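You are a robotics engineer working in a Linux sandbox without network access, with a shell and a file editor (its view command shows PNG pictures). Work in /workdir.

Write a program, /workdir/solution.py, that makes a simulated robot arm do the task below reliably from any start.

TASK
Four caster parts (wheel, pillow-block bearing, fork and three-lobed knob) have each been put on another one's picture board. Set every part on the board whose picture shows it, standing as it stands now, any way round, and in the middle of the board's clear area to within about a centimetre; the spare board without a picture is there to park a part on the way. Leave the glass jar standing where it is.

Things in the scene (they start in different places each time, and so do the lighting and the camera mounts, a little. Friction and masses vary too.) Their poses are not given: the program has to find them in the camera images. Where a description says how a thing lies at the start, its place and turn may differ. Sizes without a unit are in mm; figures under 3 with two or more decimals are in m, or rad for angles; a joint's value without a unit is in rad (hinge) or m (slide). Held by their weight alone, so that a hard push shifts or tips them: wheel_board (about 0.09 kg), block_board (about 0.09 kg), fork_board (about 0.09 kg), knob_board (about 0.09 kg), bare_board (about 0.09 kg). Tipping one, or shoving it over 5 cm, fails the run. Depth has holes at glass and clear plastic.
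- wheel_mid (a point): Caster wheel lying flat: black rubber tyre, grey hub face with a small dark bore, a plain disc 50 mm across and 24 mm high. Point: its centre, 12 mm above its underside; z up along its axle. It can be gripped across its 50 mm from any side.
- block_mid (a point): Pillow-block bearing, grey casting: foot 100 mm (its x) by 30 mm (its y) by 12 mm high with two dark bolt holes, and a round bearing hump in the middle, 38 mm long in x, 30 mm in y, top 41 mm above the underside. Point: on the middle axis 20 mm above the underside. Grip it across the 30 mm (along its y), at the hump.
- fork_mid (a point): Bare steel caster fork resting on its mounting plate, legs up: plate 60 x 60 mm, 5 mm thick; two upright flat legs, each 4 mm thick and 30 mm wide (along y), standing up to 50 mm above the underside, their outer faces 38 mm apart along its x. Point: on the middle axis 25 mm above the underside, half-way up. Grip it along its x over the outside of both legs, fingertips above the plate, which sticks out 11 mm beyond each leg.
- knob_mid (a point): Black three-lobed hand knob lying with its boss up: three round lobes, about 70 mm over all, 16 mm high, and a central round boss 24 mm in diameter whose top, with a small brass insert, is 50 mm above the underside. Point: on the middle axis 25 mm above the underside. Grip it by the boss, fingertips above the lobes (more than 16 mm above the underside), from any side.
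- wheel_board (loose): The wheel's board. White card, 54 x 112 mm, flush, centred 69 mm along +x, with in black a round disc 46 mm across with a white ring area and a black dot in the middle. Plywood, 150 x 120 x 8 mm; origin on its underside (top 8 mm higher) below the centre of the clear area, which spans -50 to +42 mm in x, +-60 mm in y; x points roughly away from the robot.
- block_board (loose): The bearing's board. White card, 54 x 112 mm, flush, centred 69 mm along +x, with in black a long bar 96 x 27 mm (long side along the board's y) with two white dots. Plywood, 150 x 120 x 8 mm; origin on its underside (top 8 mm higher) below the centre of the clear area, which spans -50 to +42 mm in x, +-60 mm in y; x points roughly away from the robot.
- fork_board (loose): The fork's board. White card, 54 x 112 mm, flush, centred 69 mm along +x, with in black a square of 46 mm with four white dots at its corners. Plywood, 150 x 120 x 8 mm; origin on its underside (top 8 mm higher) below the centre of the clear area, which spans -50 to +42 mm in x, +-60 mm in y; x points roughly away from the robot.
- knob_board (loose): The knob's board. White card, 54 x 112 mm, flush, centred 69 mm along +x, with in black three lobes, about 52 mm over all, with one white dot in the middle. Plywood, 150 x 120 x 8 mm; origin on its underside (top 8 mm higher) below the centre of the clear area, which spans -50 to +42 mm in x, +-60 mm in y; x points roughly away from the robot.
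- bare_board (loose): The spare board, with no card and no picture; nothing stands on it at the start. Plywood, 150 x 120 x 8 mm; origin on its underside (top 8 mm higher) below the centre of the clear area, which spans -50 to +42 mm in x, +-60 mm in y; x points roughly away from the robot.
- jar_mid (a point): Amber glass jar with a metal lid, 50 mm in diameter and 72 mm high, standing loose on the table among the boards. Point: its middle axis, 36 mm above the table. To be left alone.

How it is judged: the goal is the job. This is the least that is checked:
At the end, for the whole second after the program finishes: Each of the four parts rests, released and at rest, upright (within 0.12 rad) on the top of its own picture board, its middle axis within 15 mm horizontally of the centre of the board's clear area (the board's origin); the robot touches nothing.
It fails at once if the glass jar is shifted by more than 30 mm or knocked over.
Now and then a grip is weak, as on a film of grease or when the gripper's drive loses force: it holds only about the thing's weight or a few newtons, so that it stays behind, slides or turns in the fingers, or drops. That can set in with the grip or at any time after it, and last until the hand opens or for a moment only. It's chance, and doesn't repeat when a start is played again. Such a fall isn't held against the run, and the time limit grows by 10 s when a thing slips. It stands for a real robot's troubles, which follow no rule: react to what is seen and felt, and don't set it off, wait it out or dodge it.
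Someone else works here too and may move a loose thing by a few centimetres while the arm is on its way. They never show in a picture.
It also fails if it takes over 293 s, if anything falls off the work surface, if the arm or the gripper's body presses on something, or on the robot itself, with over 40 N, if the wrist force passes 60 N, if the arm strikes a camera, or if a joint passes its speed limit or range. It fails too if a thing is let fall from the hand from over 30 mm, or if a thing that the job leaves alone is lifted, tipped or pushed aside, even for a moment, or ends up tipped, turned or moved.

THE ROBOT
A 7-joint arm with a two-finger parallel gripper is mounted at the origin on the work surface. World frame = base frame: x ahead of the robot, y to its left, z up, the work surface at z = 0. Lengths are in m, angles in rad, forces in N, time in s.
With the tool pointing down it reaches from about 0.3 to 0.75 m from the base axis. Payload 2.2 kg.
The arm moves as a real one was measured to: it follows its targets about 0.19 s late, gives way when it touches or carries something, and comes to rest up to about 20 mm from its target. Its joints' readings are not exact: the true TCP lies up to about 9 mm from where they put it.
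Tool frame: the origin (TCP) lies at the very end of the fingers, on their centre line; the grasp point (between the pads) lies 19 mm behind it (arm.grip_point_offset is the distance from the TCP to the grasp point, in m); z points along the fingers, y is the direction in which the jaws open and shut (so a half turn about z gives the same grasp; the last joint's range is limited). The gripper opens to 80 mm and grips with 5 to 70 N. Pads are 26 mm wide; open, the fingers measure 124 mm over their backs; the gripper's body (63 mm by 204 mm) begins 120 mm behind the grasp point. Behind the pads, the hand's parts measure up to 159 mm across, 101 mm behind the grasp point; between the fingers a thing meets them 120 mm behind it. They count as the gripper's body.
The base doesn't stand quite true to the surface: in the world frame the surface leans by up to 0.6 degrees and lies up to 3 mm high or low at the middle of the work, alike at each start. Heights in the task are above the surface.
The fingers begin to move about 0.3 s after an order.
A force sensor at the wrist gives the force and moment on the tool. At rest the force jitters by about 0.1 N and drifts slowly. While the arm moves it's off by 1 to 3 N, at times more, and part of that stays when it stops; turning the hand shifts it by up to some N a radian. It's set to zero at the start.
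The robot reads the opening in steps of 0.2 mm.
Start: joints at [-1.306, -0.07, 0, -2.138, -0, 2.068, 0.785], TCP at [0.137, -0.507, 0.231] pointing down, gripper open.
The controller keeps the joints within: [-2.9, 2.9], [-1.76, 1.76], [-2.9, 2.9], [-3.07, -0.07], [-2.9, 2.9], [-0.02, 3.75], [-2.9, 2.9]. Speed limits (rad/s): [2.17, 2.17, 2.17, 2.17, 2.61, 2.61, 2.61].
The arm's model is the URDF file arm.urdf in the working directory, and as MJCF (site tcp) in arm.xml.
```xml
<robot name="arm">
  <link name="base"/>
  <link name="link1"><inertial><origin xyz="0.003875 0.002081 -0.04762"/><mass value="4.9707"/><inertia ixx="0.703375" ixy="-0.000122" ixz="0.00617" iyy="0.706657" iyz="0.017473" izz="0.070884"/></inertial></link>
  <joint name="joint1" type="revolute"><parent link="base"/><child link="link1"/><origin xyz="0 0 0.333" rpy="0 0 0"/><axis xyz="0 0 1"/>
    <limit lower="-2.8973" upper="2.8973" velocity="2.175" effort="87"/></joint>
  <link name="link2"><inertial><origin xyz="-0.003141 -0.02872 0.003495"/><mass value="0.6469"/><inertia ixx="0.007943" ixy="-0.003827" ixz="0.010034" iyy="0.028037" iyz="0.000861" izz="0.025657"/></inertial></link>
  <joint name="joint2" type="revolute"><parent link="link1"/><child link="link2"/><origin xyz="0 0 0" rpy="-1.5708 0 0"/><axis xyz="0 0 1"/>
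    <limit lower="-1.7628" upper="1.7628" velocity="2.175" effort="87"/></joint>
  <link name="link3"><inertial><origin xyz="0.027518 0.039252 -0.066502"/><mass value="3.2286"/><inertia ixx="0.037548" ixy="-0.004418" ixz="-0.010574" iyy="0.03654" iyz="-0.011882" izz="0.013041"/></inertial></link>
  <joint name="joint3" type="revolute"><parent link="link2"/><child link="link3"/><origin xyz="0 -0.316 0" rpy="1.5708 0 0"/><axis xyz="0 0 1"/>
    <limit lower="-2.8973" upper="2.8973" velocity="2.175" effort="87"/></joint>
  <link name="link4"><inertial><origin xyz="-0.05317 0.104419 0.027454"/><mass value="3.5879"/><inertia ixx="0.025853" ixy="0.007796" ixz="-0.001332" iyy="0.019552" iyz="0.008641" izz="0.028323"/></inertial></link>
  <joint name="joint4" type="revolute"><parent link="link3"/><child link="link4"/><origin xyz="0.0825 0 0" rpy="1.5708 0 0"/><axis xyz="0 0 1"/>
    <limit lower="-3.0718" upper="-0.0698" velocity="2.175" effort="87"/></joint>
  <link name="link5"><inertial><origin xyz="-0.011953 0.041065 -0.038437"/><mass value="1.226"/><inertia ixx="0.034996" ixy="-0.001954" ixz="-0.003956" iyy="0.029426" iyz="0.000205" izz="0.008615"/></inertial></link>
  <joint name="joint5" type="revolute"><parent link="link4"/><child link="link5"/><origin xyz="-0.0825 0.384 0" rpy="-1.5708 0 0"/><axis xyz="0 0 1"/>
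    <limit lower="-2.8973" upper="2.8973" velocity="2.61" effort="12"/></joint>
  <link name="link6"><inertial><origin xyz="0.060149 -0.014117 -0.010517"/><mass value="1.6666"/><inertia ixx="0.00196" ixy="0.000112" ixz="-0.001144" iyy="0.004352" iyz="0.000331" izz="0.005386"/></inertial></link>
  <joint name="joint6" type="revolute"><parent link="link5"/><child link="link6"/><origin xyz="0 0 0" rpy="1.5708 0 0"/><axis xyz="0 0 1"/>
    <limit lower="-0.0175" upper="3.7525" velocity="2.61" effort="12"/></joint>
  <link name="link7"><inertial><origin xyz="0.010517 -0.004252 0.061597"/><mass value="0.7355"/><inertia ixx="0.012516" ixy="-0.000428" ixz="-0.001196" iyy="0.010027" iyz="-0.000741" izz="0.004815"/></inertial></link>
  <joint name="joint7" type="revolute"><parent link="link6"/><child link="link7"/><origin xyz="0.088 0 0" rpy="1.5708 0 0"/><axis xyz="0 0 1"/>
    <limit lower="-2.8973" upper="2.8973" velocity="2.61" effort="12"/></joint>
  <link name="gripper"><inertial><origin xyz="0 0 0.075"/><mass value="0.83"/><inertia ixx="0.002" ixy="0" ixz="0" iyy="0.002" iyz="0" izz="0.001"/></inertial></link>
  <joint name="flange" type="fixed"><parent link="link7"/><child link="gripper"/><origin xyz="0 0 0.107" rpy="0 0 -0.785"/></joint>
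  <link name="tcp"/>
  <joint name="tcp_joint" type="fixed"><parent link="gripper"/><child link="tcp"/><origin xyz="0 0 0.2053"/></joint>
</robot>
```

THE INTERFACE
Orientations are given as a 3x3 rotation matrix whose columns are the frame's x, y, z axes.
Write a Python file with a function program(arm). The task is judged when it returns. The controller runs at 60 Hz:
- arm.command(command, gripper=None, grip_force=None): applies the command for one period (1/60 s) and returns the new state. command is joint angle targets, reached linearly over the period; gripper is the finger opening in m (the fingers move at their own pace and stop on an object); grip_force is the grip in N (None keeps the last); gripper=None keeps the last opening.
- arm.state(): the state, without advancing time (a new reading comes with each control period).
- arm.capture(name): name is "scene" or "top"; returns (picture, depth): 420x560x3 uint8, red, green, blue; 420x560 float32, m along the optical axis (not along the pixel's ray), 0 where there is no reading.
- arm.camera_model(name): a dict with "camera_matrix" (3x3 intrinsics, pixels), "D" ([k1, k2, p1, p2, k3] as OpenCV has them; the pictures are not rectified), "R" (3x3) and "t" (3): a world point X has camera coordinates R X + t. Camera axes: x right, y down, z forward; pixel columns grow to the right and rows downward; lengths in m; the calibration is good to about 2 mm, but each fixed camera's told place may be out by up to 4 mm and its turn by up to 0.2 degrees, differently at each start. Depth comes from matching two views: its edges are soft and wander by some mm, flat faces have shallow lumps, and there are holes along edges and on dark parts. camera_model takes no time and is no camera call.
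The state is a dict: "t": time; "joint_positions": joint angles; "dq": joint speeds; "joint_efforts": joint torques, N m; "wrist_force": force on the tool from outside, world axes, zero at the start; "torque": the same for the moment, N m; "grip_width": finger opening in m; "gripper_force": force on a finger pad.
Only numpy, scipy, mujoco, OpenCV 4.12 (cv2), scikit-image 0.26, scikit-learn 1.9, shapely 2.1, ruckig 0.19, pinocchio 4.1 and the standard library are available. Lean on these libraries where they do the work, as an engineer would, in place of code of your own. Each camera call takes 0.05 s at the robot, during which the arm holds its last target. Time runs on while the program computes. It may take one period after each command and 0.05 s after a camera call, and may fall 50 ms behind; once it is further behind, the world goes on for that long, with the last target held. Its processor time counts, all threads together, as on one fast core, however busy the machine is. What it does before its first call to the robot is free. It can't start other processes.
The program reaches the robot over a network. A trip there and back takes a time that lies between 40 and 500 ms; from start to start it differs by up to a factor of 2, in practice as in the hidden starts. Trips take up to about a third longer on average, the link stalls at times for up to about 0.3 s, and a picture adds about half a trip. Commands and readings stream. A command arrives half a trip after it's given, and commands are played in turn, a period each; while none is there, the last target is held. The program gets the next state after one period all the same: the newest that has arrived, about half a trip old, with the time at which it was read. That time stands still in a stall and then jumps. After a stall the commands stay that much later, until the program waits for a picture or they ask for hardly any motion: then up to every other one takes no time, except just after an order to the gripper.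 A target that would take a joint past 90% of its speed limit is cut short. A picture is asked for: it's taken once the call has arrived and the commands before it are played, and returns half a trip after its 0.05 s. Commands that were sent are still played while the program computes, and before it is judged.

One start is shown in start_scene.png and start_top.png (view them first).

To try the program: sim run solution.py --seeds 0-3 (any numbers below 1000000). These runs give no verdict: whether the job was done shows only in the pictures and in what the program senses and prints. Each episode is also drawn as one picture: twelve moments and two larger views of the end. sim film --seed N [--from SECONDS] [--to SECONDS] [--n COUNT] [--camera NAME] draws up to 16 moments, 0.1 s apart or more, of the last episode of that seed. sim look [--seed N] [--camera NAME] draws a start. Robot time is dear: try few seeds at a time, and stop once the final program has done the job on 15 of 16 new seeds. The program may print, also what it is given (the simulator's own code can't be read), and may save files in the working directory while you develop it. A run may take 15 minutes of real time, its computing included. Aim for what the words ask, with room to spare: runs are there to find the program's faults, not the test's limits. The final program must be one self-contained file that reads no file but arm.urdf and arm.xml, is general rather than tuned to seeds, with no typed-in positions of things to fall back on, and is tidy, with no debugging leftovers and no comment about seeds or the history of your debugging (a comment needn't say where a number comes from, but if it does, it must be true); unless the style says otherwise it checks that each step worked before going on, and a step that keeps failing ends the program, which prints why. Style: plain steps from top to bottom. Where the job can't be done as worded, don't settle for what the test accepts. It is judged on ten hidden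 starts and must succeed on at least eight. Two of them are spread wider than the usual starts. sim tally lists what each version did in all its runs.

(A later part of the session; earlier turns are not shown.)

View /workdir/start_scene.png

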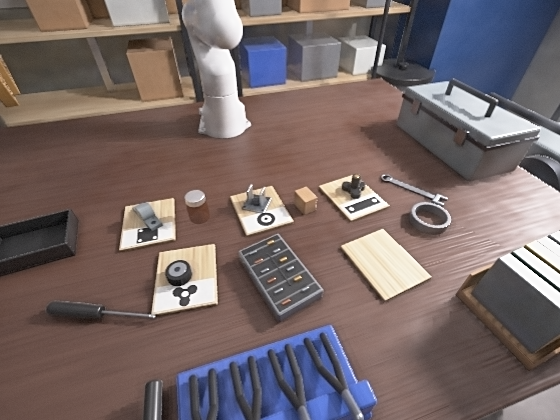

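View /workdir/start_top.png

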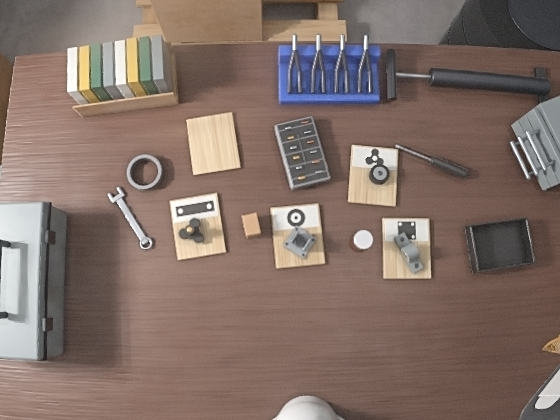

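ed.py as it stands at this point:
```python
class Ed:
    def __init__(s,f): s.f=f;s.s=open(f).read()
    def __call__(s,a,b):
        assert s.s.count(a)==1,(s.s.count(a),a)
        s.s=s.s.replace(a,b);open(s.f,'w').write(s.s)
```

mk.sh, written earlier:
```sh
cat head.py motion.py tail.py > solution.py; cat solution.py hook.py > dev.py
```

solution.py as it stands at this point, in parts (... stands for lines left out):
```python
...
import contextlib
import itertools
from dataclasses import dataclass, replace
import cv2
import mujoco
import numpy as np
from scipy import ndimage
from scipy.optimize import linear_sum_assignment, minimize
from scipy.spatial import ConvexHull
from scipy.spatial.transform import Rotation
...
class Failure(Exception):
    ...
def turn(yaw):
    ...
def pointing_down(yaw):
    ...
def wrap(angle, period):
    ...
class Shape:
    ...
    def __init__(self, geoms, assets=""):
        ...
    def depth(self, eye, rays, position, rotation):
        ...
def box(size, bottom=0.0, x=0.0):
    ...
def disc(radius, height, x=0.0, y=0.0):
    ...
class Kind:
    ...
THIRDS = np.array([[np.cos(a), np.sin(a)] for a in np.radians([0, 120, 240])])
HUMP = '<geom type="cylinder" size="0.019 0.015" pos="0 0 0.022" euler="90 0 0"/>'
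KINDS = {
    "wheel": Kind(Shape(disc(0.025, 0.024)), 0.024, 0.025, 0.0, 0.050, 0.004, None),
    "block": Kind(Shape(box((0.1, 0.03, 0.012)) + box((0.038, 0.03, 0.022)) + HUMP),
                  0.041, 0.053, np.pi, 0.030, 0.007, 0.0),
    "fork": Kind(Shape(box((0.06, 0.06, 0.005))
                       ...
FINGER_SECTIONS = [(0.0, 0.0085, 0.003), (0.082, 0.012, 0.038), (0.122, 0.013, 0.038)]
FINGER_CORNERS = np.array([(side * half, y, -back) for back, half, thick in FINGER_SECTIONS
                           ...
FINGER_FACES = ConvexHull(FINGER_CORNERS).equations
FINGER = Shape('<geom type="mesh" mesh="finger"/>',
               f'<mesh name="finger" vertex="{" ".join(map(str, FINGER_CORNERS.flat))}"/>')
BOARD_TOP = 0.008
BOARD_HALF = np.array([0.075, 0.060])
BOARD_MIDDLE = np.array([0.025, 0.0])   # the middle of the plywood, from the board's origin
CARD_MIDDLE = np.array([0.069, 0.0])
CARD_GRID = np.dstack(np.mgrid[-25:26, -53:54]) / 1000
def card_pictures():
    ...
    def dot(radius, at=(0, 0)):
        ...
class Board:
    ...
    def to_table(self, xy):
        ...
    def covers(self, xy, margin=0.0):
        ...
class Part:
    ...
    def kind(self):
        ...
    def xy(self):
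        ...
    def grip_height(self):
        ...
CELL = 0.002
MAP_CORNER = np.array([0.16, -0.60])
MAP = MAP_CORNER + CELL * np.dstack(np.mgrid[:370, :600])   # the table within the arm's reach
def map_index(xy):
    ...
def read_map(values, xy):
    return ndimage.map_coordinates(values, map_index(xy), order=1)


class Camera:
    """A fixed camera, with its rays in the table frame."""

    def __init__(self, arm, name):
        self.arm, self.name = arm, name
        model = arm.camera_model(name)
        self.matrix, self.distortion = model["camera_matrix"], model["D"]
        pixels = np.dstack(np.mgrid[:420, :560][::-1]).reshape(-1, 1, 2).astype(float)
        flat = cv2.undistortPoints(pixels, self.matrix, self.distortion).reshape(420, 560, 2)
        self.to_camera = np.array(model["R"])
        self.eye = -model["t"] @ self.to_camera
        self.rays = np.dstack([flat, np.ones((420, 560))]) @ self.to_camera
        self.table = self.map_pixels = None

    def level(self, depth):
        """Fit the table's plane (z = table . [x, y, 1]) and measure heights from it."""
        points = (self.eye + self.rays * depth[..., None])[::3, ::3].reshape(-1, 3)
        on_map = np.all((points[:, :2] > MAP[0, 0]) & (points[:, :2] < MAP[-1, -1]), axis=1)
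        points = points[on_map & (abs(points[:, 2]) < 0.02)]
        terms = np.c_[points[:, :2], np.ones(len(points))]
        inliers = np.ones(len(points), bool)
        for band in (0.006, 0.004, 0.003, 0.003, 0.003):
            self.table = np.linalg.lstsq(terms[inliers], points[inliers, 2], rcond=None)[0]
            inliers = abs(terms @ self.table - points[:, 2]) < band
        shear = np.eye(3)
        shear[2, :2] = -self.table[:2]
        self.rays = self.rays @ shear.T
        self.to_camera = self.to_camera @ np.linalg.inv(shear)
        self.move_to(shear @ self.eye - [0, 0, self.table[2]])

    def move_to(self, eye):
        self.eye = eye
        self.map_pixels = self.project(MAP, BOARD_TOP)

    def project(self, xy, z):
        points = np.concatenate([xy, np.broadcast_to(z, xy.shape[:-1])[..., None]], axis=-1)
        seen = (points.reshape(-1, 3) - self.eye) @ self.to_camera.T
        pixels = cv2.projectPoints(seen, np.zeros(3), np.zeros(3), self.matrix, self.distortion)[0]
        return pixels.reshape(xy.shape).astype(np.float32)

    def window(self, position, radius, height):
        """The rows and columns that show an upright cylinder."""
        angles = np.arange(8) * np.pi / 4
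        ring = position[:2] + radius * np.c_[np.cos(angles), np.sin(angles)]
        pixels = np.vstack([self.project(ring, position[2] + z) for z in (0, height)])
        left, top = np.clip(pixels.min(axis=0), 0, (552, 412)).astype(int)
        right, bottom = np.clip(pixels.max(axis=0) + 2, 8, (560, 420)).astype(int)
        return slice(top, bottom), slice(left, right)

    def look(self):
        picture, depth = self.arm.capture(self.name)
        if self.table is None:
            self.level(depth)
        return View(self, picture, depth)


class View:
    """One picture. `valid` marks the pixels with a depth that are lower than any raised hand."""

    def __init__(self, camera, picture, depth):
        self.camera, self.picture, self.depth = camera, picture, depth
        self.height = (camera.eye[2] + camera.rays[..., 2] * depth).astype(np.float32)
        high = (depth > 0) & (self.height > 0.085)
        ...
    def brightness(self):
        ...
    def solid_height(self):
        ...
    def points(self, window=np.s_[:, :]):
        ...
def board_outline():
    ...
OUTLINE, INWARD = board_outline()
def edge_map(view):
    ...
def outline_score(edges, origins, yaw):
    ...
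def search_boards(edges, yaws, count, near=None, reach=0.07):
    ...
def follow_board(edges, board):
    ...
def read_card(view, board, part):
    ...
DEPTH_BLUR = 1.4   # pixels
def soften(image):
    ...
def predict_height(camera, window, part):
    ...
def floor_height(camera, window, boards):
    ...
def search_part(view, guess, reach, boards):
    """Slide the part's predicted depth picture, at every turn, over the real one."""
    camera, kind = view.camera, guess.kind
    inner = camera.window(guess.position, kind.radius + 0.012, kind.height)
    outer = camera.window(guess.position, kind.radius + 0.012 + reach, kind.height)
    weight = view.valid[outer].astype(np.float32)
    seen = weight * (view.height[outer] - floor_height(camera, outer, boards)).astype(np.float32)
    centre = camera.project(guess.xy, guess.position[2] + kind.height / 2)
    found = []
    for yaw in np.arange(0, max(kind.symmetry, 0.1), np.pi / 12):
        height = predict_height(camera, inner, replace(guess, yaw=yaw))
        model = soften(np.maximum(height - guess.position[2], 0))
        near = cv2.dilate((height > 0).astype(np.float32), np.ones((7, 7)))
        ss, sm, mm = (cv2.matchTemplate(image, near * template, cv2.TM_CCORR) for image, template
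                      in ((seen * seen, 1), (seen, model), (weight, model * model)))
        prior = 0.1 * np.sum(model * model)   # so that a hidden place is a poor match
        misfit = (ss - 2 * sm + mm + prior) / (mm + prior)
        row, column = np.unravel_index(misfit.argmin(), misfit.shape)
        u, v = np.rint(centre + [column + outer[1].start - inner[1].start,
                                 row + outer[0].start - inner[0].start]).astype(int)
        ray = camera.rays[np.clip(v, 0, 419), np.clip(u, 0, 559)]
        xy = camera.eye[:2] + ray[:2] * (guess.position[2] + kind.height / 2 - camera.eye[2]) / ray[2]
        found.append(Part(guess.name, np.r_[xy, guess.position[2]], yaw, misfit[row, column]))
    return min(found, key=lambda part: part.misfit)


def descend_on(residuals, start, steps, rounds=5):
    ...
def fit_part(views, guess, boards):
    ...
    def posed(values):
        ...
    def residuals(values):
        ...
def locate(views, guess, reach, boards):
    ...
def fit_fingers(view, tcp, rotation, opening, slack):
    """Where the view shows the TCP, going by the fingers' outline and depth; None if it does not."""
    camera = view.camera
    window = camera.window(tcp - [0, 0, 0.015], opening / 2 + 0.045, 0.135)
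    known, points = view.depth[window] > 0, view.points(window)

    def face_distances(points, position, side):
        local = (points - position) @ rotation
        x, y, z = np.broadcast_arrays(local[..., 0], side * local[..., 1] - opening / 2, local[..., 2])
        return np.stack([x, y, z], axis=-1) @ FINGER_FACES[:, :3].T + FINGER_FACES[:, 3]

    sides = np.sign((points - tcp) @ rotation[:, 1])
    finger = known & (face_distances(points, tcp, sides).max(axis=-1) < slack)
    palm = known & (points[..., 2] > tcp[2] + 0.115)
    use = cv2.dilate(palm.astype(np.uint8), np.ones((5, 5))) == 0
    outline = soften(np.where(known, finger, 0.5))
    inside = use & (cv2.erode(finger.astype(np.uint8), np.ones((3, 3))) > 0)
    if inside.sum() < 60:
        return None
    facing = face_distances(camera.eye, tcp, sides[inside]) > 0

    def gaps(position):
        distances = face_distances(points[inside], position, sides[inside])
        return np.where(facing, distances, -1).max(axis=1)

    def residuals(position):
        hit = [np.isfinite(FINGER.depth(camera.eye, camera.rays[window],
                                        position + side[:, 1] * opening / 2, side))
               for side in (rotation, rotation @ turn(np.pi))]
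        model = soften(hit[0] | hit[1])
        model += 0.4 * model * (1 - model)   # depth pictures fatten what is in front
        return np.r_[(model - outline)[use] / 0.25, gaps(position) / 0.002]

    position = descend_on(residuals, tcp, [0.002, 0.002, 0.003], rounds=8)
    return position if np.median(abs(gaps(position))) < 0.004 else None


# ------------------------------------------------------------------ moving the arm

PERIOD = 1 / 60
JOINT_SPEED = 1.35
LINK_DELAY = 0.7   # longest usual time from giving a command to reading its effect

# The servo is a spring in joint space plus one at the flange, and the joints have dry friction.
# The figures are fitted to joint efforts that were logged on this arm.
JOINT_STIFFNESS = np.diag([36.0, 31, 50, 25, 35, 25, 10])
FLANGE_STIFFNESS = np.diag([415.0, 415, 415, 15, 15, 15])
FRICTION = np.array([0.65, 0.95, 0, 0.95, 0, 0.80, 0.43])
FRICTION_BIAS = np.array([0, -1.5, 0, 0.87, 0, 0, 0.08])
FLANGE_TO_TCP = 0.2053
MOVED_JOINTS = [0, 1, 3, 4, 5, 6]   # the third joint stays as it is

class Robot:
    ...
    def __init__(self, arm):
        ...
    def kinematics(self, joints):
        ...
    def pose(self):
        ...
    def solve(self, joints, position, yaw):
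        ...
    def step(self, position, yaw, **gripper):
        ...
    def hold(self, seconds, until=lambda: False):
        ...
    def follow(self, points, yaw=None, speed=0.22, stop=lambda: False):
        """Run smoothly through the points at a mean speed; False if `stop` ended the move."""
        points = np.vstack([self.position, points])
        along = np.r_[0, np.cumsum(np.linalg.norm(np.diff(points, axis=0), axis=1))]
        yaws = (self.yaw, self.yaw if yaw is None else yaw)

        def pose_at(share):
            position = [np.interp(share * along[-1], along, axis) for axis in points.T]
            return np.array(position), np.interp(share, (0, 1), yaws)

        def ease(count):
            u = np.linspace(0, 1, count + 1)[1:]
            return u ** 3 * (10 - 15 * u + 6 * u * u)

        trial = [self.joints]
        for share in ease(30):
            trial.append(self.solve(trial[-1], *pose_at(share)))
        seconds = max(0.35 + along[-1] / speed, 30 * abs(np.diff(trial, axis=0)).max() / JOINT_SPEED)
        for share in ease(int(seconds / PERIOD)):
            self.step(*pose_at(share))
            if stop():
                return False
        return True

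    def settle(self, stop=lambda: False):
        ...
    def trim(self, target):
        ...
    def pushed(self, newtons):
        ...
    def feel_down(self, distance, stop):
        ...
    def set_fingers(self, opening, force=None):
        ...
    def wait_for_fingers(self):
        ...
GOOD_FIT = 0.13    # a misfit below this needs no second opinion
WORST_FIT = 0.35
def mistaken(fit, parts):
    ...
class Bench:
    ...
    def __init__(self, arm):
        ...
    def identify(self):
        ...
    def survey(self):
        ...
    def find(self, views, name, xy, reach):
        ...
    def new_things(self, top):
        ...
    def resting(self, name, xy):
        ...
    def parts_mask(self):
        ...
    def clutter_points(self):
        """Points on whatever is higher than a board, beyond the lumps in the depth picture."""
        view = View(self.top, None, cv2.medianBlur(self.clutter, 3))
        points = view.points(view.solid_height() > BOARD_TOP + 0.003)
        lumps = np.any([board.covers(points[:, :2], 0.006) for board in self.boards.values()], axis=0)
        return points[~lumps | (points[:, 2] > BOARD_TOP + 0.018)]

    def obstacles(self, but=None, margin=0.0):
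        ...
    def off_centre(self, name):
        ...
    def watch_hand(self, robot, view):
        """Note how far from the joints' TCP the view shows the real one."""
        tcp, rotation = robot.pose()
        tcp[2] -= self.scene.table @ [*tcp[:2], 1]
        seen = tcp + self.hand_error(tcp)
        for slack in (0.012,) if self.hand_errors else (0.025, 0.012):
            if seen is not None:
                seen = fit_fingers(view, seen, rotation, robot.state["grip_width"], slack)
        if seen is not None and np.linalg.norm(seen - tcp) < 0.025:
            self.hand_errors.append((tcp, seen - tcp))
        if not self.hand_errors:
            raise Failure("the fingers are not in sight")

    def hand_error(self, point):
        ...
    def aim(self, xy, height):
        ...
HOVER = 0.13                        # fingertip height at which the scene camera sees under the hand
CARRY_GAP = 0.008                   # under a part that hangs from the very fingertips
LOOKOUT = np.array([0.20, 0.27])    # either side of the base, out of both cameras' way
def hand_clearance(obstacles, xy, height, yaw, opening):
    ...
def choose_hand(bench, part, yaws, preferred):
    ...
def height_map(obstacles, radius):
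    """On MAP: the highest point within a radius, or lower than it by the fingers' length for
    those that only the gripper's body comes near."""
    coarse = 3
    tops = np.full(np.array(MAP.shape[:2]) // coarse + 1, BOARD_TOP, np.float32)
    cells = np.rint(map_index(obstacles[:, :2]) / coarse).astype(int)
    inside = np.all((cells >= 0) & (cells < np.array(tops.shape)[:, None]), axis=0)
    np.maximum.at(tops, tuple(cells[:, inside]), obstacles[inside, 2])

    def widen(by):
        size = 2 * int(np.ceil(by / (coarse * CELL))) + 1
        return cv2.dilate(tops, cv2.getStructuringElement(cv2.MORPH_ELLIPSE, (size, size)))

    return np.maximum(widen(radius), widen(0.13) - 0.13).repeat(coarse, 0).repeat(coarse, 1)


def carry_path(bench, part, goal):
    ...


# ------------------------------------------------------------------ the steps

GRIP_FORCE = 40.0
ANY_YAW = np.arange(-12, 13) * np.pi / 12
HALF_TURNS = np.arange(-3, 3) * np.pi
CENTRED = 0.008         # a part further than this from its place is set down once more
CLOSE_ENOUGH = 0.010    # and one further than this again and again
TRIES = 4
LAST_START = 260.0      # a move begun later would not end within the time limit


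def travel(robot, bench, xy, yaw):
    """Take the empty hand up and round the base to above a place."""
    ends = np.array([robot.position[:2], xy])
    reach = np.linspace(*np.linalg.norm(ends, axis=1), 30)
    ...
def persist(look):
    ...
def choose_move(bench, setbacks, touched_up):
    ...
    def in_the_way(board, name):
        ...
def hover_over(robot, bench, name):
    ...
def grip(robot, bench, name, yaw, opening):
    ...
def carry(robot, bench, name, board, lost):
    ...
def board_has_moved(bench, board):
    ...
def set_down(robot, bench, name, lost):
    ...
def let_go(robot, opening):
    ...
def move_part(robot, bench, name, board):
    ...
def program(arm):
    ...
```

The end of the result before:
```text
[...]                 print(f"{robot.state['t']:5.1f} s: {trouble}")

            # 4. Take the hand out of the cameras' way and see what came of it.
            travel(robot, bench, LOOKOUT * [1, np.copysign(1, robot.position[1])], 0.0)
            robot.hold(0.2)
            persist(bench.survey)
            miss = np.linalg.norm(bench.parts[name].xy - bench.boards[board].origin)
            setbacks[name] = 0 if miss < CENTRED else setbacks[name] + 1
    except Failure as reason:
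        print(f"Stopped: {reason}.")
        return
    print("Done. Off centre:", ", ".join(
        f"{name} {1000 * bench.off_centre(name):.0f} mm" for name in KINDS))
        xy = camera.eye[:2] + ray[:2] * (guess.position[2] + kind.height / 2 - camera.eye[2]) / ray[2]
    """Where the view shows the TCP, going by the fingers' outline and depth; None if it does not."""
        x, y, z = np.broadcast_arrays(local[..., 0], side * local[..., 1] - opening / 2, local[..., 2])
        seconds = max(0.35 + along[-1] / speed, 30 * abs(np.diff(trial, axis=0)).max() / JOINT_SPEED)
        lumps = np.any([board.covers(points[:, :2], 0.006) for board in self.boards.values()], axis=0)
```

```bash
cd /workdir; python - <<'E'
from ed import Ed
r=Ed('head.py')
r('''    centre = camera.project(guess.xy, guess.position[2] + kind.height / 2)
''','''    middle = guess.position[2] + kind.height / 2
    centre = camera.project(guess.xy, middle)
''')
r("(guess.position[2] + kind.height / 2 - camera.eye[2])","(middle - camera.eye[2])")
r('''"""Where the view shows the TCP, going by the fingers' outline and depth; None if it does not."""''','''"""Where the view shows the TCP, going by the fingers' outline and depth, or None.

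    Points within `slack` of where the fingers are expected are taken to be on them.
    """''')
r('''        local = (points - position) @ rotation
        x, y, z = np.broadcast_arrays(local[..., 0], side * local[..., 1] - opening / 2, local[..., 2])
        return np.stack([x, y, z], axis=-1) @ FINGER_FACES[:, :3].T + FINGER_FACES[:, 3]
''','''        x, y, z = np.moveaxis((points - position) @ rotation, -1, 0)
        local = np.stack(np.broadcast_arrays(x, side * y - opening / 2, z), axis=-1)
        return local @ FINGER_FACES[:, :3].T + FINGER_FACES[:, 3]
''')
r('''"""One picture. `valid` marks the pixels with a depth that are lower than any raised hand."""''','''"""One picture. `valid` marks the pixels that have a depth and show nothing as high as the hand."""'''.replace("One picture. `valid` marks the pixels that have a depth and show nothing as high as the hand.","One picture. `valid` marks the pixels that have a depth and are clear of tall things."))
r=Ed('motion.py')
r("# The figures are fitted to joint efforts that were logged on this arm.\n","")
r('''        seconds = max(0.35 + along[-1] / speed, 30 * abs(np.diff(trial, axis=0)).max() / JOINT_SPEED)
''','''        steepest = 30 * abs(np.diff(trial, axis=0)).max()
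        seconds = max(0.35 + along[-1] / speed, steepest / JOINT_SPEED)
''')
r=Ed('tail.py')
r('''        lumps = np.any([board.covers(points[:, :2], 0.006) for board in self.boards.values()], axis=0)
        return points[~lumps | (points[:, 2] > BOARD_TOP + 0.018)]''','''        on_board = [board.covers(points[:, :2], 0.006) for board in self.boards.values()]
        return points[~np.any(on_board, axis=0) | (points[:, 2] > BOARD_TOP + 0.018)]''')
r("for slack in (0.012,) if self.hand_errors else (0.025, 0.012):","for slack in (0.025, 0.012):")
r('''    """On MAP: the highest point within a radius, or lower than it by the fingers' length for
    those that only the gripper's body comes near."""''','''    """On MAP: the height to stay above, for a load of this radius and for the gripper's body."""''')
r("# a part further than this from its place is set down once more","# a part further than this from its place is set down again")
r("# and one further than this again and again","# the same for a part that has already been touched up")
r("# a move begun later would not end","# a move begun later might not end")
E
sh mk.sh; awk 'length>100' solution.py; time sim run solution.py --seeds 100-107
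```

```text
seed 100: ran (145.28 s, 6.78 s of it while the program computed)
  peaks (forces smoothed over 0.04 s; joint_speed as a share of its limit): {'wrist_N': 9.47, 'joint_speed': 0.54}
  printed:
      3.7 s: block to the bare board
     28.7 s: knob to the knob board
     56.5 s: wheel to the wheel board
     81.9 s: fork to the fork board
    107.1 s: block to the block board
    Done. Off centre: wheel 4 mm, block 5 mm, fork 4 mm, knob 2 mm
seed 101: ran (168.79 s, 7.21 s of it while the program computed)
  peaks (forces smoothed over 0.04 s; joint_speed as a share of its limit): {'wrist_N': 10.32, 'joint_speed': 0.57}
  printed:
      3.8 s: fork to the bare board
     30.3 s: block to the block board
     57.6 s: fork to the fork board
     86.5 s: wheel to the bare board
    111.8 s: knob to the knob board
    135.7 s: wheel to the wheel board
    Done. Off centre: wheel 4 mm, block 1 mm, fork 2 mm, knob 3 mm
seed 102: ran (134.24 s, 6.22 s of it while the program computed)
  peaks (forces smoothed over 0.04 s; joint_speed as a share of its limit): {'wrist_N': 8.08, 'joint_speed': 0.61}
  printed:
      3.5 s: wheel to the bare board
     23.6 s: knob to the knob board
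     50.7 s: block to the block board
     78.5 s: fork to the fork board
    106.2 s: wheel to the wheel board
    Done. Off centre: wheel 1 mm, block 4 mm, fork 1 mm, knob 3 mm
seed 103: ran (180.76 s, 7.67 s of it while the program computed)
  peaks (forces smoothed over 0.04 s; joint_speed as a share of its limit): {'wrist_N': 9.64, 'joint_speed': 0.59}
  printed:
      3.9 s: knob to the bare board
     27.4 s: block to the block board
     58.2 s: knob to the knob board
     90.0 s: wheel to the bare board
    118.4 s: fork to the fork board
    148.8 s: wheel to the wheel board
    Done. Off centre: wheel 3 mm, block 4 mm, fork 5 mm, knob 3 mm
seed 104: ran (138.84 s, 6.67 s of it while the program computed)
  peaks (forces smoothed over 0.04 s; joint_speed as a share of its limit): {'wrist_N': 8.05, 'joint_speed': 0.6}
  printed:
      3.5 s: wheel to the bare board
     26.9 s: fork to the fork board
     56.5 s: block to the block board
     85.9 s: knob to the knob board
    113.3 s: wheel to the wheel board
    Done. Off centre: wheel 1 mm, block 6 mm, fork 2 mm, knob 2 mm
seed 105: ran (173.89 s, 8.12 s of it while the program computed)
  peaks (forces smoothed over 0.04 s; joint_speed as a share of its limit): {'wrist_N': 13.8, 'joint_speed': 0.56}
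  printed:
      4.0 s: fork to the bare board
     28.2 s: block to the block board
     57.8 s: fork to the fork board
     83.3 s: knob to the bare board
    109.8 s: wheel to the wheel board
    135.6 s: knob to the knob board
    Done. Off centre: wheel 4 mm, block 2 mm, fork 0 mm, knob 6 mm
seed 106: ran (170.38 s, 6.75 s of it while the program computed)
  peaks (forces smoothed over 0.04 s; joint_speed as a share of its limit): {'wrist_N': 7.81, 'joint_speed': 0.63}
  printed:
      3.4 s: wheel to the bare board
     27.9 s: fork to the fork board
     53.9 s: wheel to the wheel board
     77.8 s: block to the bare board
    110.8 s: knob to the knob board
    136.7 s: block to the block board
    Done. Off centre: wheel 1 mm, block 1 mm, fork 3 mm, knob 3 mm
seed 107: ran (168.98 s, 6.82 s of it while the program computed)
  peaks (forces smoothed over 0.04 s; joint_speed as a share of its limit): {'wrist_N': 8.24, 'joint_speed': 0.59}
  printed:
      3.4 s: wheel to the bare board
     26.1 s: knob to the knob board
     52.0 s: wheel to the wheel board
     79.1 s: block to the bare board
    108.8 s: fork to the fork board
    136.8 s: block to the block board
    Done. Off centre: wheel 5 mm, block 3 mm, fork 3 mm, knob 3 mm
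seed 100 drawn, picture: /workdir/pics/film_38_100.png
seed 101 drawn, picture: /workdir/pics/film_38_101.png
seed 102 drawn, picture: /workdir/pics/film_38_102.png
seed 103 drawn, picture: /workdir/pics/film_38_103.png
seed 104 drawn, picture: /workdir/pics/film_38_104.png
seed 105 drawn, picture: /workdir/pics/film_38_105.png
seed 106 drawn, picture: /workdir/pics/film_38_106.png
seed 107 drawn, picture: /workdir/pics/film_38_107.png
8 run

real	4m5.884s
user	0m0.020s
sys	0m0.003s
```

```bash
cd /workdir; sim run solution.py --seeds 108-115 | grep -v drawn; python - <<'E'
import cv2,glob,numpy as np
for j,rg in enumerate((range(100,108),range(108,116))):
    T=[]
    for s in rg:
        im=cv2.imread(sorted(glob.glob(f'pics/film_*_{s}.png'))[-1])[775:1025,120:520]
        im=cv2.resize(im,None,fx=2,fy=2,interpolation=cv2.INTER_CUBIC);cv2.putText(im,str(s),(5,490),0,1,(0,255,255),2);T.append(im)
    cv2.imwrite(f'pics/end{j}.png',np.vstack([np.hstack(T[i:i+2]) for i in(0,2,4,6)]))
E
sim tally
```

View /workdir/pics/end0.png

View /workdir/pics/end1.png

```text
seed 108: ran (163.16 s, 8.21 s of it while the program computed)
  peaks (forces smoothed over 0.04 s; joint_speed as a share of its limit): {'wrist_N': 11.63, 'joint_speed': 0.6}
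  printed:
      4.0 s: knob to the bare board
     26.3 s: wheel to the wheel board
     52.9 s: fork to the fork board
     82.3 s: block to the block board
    116.6 s: knob to the knob board
    130.1 s: the knob stayed behind
    131.6 s: knob to the knob board
    Done. Off centre: wheel 5 mm, block 1 mm, fork 3 mm, knob 3 mm
seed 109: ran (171.93 s, 7.22 s of it while the program computed)
  peaks (forces smoothed over 0.04 s; joint_speed as a share of its limit): {'wrist_N': 6.24, 'joint_speed': 0.63}
  printed:
      3.3 s: block to the bare board
     27.0 s: fork to the fork board
     54.0 s: wheel to the wheel board
     80.8 s: knob to the knob board
     93.1 s: the knob stayed behind
     95.7 s: knob to the knob board
    107.6 s: the knob stayed behind
    110.1 s: knob to the knob board
    136.2 s: block to the block board
    Done. Off centre: wheel 5 mm, block 4 mm, fork 4 mm, knob 2 mm
seed 110: ran (159.14 s, 8.32 s of it while the program computed)
  peaks (forces smoothed over 0.04 s; joint_speed as a share of its limit): {'wrist_N': 6.97, 'joint_speed': 0.6}
  printed:
      3.5 s: wheel to the bare board
     27.1 s: fork to the fork board
     51.5 s: block to the block board
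     79.8 s: knob to the knob board
    109.3 s: wheel to the wheel board
    134.3 s: fork to the fork board
    Done. Off centre: wheel 4 mm, block 4 mm, fork 4 mm, knob 3 mm
seed 111: ran (169.7 s, 7.88 s of it while the program computed)
  peaks (forces smoothed over 0.04 s; joint_speed as a share of its limit): {'wrist_N': 8.67, 'joint_speed': 0.61}
  printed:
      3.6 s: block to the bare board
     30.8 s: knob to the knob board
     55.5 s: block to the block board
     81.7 s: wheel to the bare board
    108.3 s: fork to the fork board
    135.1 s: wheel to the wheel board
    Done. Off centre: wheel 4 mm, block 5 mm, fork 3 mm, knob 5 mm
seed 112: ran (146.2 s, 6.24 s of it while the program computed)
  peaks (forces smoothed over 0.04 s; joint_speed as a share of its limit): {'wrist_N': 9.6, 'joint_speed': 0.63}
  printed:
      3.8 s: block to the bare board
     31.8 s: fork to the fork board
     58.5 s: wheel to the wheel board
     82.8 s: knob to the knob board
    109.7 s: block to the block board
    Done. Off centre: wheel 2 mm, block 3 mm, fork 6 mm, knob 1 mm
seed 113: ran (137.01 s, 5.89 s of it while the program computed)
  peaks (forces smoothed over 0.04 s; joint_speed as a share of its limit): {'wrist_N': 6.44, 'joint_speed': 0.59}
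  printed:
      3.3 s: wheel to the bare board
     28.9 s: fork to the fork board
     53.9 s: block to the block board
     84.5 s: knob to the knob board
    107.3 s: wheel to the wheel board
    Done. Off centre: wheel 2 mm, block 6 mm, fork 1 mm, knob 0 mm
seed 114: ran (146.72 s, 6.07 s of it while the program computed)
  peaks (forces smoothed over 0.04 s; joint_speed as a share of its limit): {'wrist_N': 9.7, 'joint_speed': 0.54}
  printed:
      3.5 s: wheel to the bare board
     27.5 s: knob to the knob board
     51.7 s: block to the block board
     83.4 s: fork to the fork board
    114.4 s: wheel to the wheel board
    Done. Off centre: wheel 5 mm, block 3 mm, fork 3 mm, knob 2 mm
seed 115: ran (161.9 s, 8.25 s of it while the program computed)
  peaks (forces smoothed over 0.04 s; joint_speed as a share of its limit): {'wrist_N': 6.62, 'joint_speed': 0.58}
  printed:
      3.6 s: knob to the bare board
     27.2 s: block to the block board
     57.5 s: knob to the knob board
     81.2 s: wheel to the bare board
    106.1 s: fork to the fork board
    133.2 s: wheel to the wheel board
    Done. Off centre: wheel 5 mm, block 1 mm, fork 3 mm, knob 2 mm
8 run
version 1, grab.py: 8 runs, on seeds 0-7; peak wrist force 0 N, highest fall 0 mm, largest shift of a thing to be left alone 0 mm
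version 2, exp1.py: 1 runs, on seeds 0; peak wrist force 1 N, highest fall 0 mm, largest shift of a thing to be left alone 0 mm
version 3, exp2.py: 3 runs, on seeds 0-2; peak wrist force 7 N, highest fall 0 mm, largest shift of a thing to be left alone 1 mm
version 4, dev.py: 2 runs, on seeds 0-1; peak wrist force 9 N, highest fall 2 mm, largest shift of a thing to be left alone 0 mm
version 5, dev.py: 4 runs, on seeds 1-4; peak wrist force 11 N, highest fall 0 mm, largest shift of a thing to be left alone 0 mm
version 6, dev.py: 8 runs, on seeds 5-12; peak wrist force 10 N, highest fall 0 mm, largest shift of a thing to be left alone 0 mm
version 7, devf.py: 4 runs, on seeds 13-16; peak wrist force 16 N, highest fall 10 mm, largest shift of a thing to be left alone 1 mm
version 8, solution.py as it stands: 16 runs, on seeds 100-115; peak wrist force 14 N, highest fall 0 mm, largest shift of a thing to be left alone 2 mm
```

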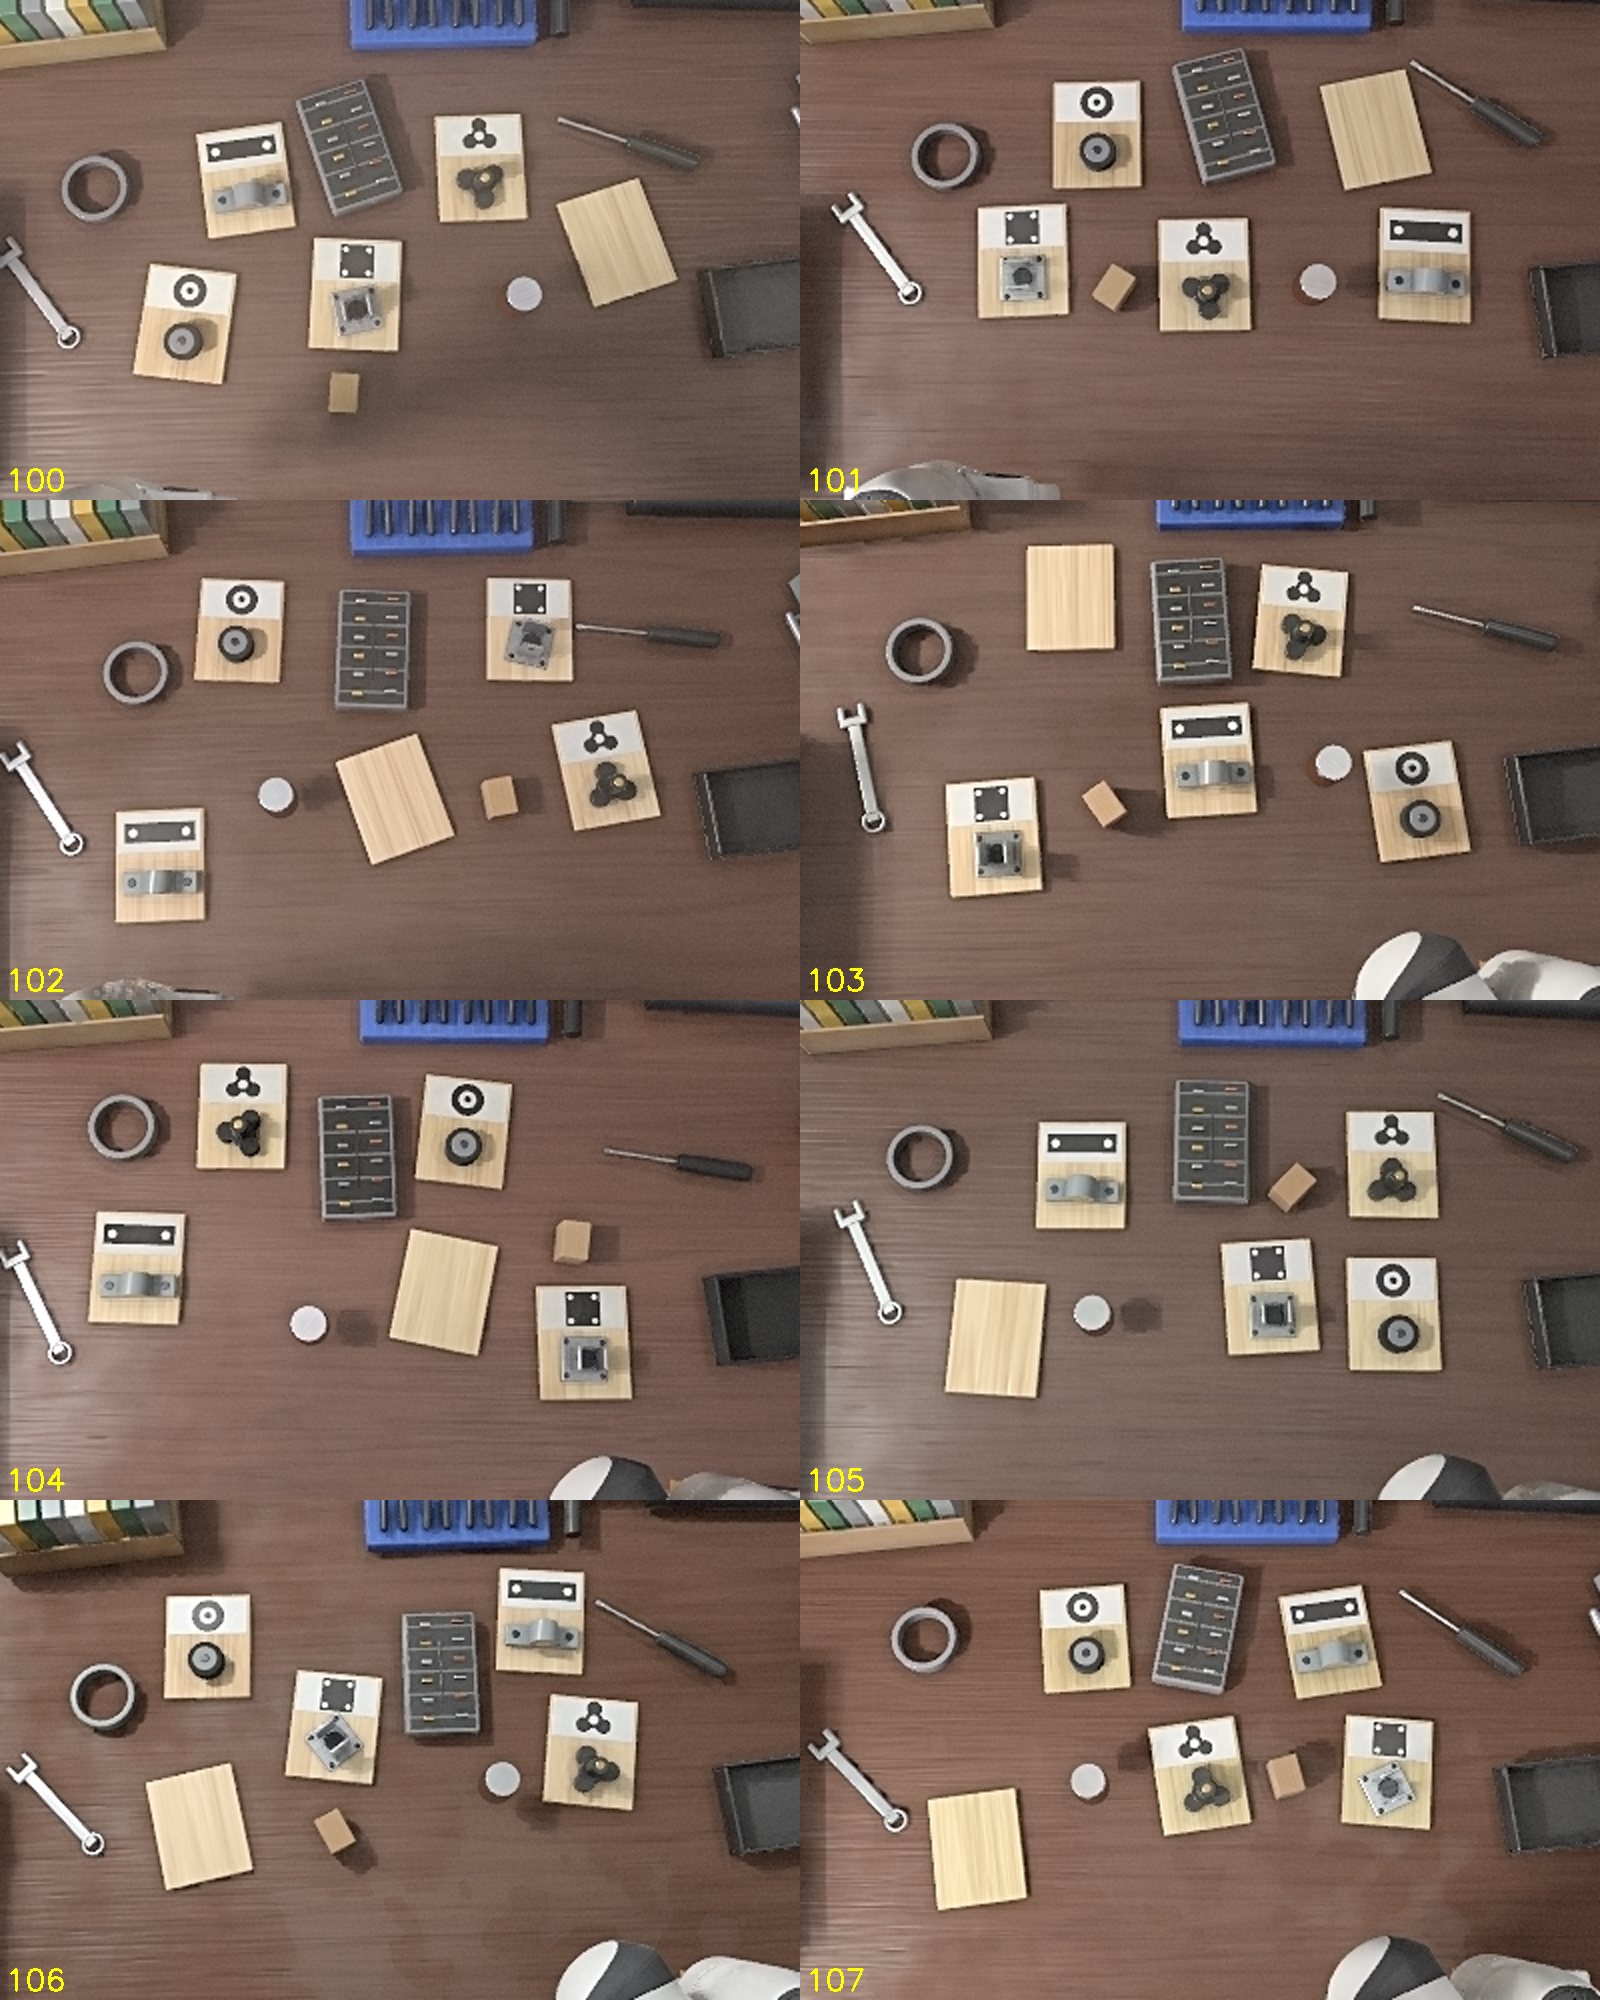

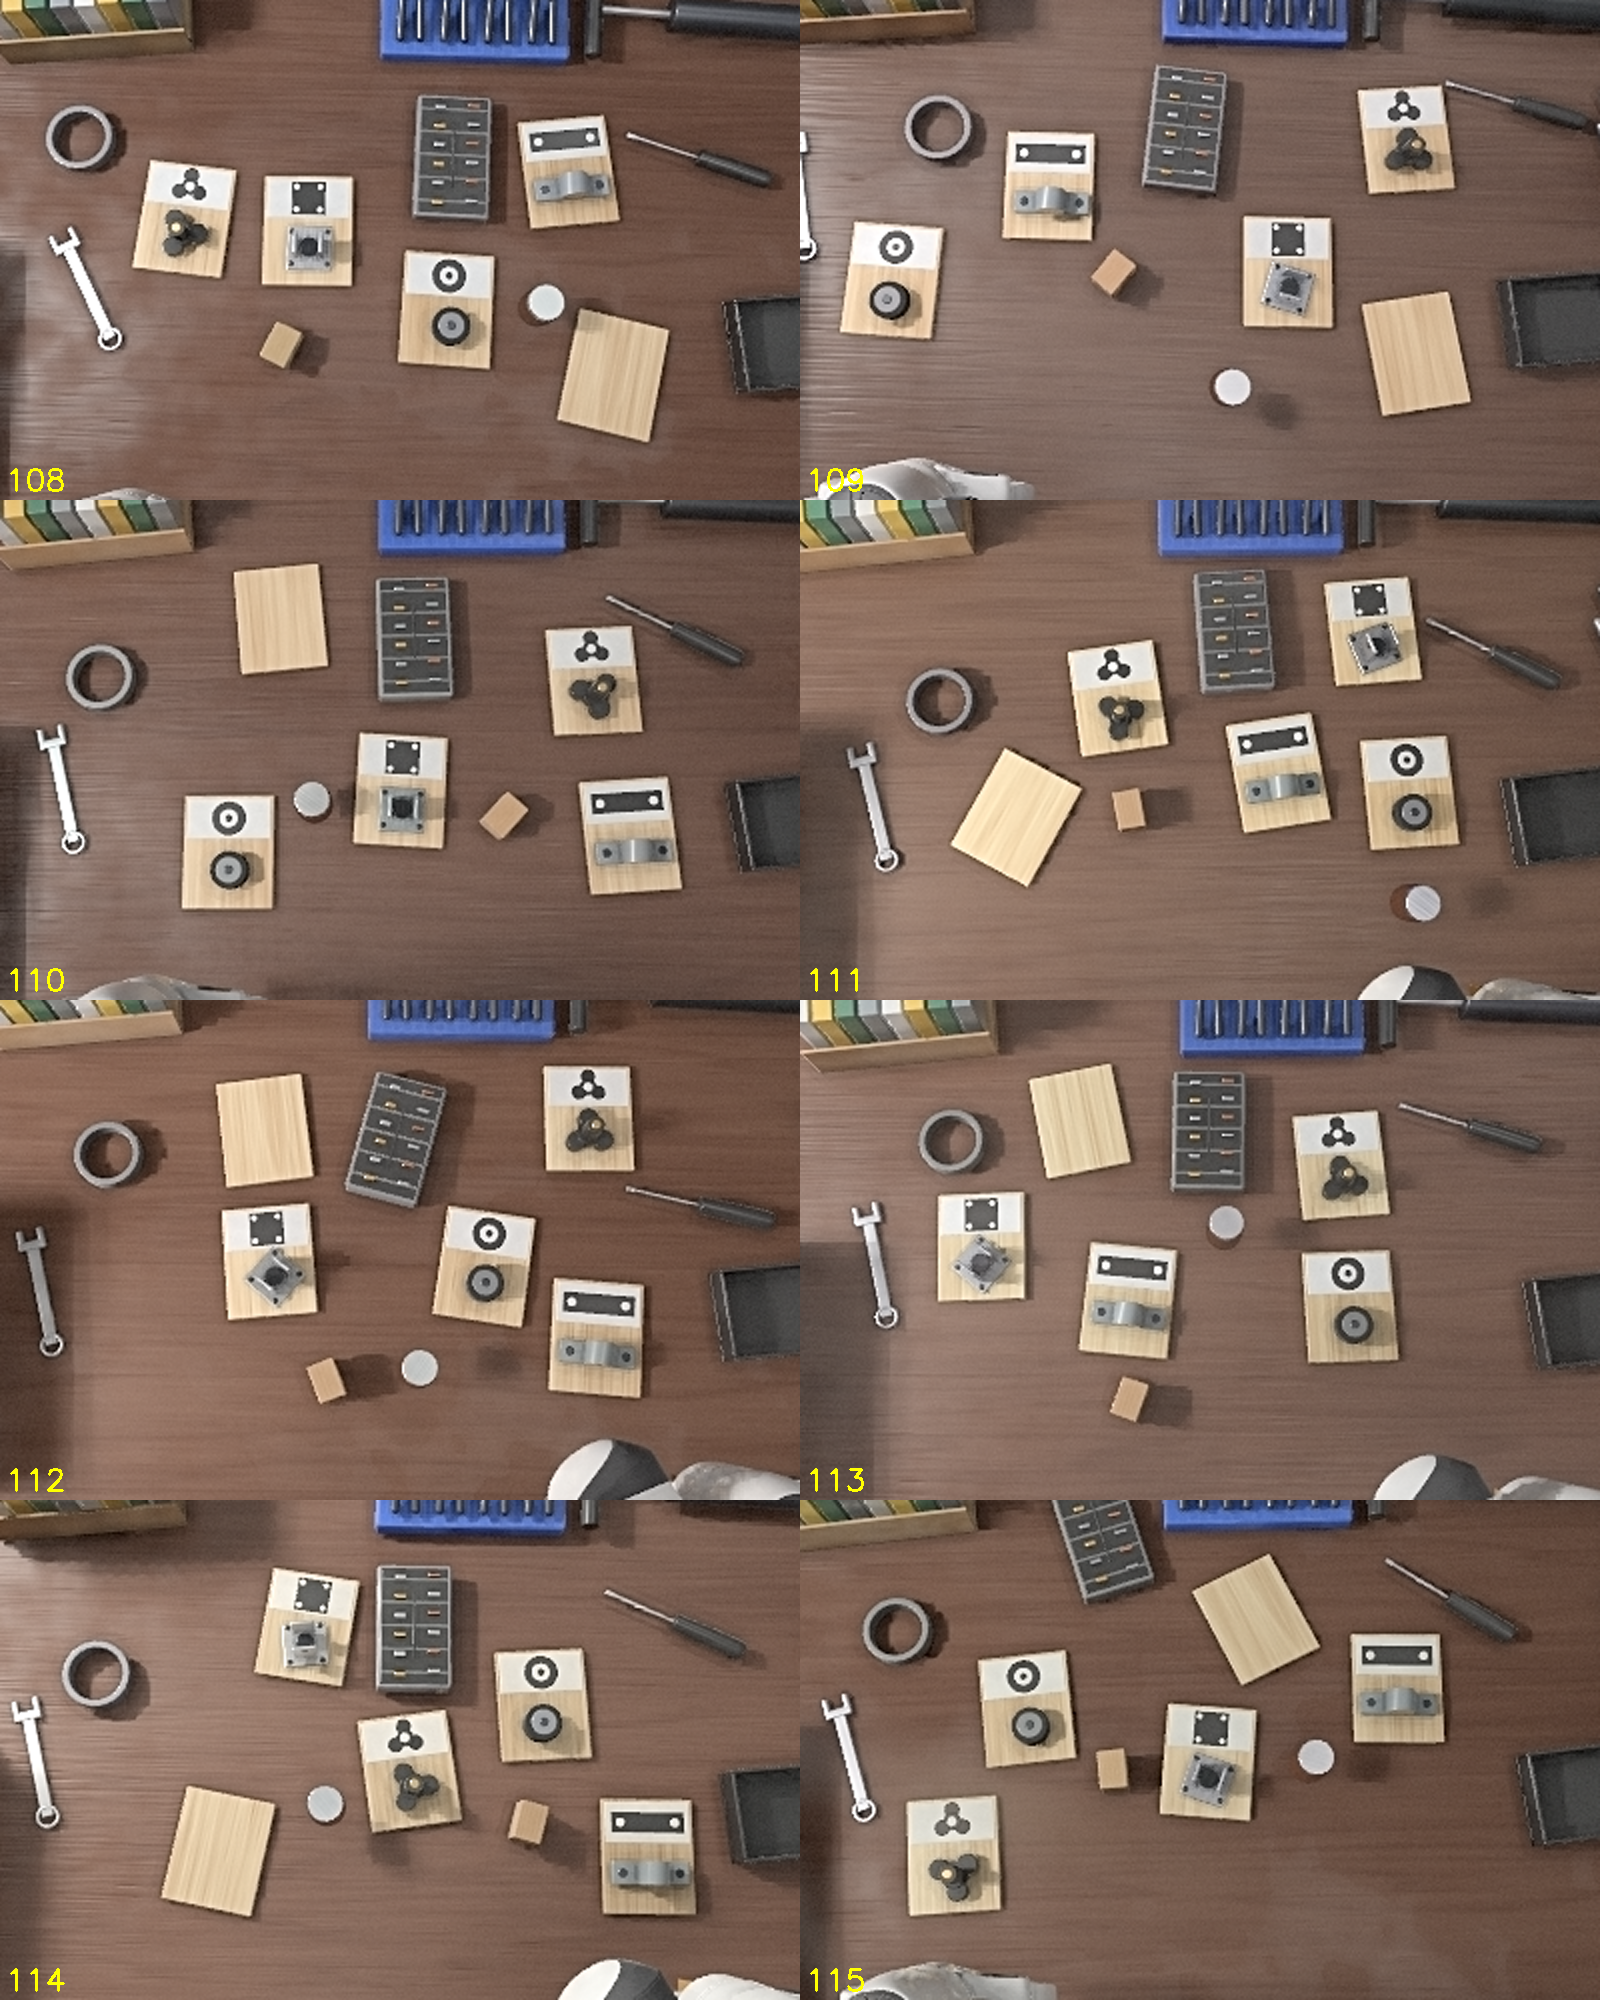

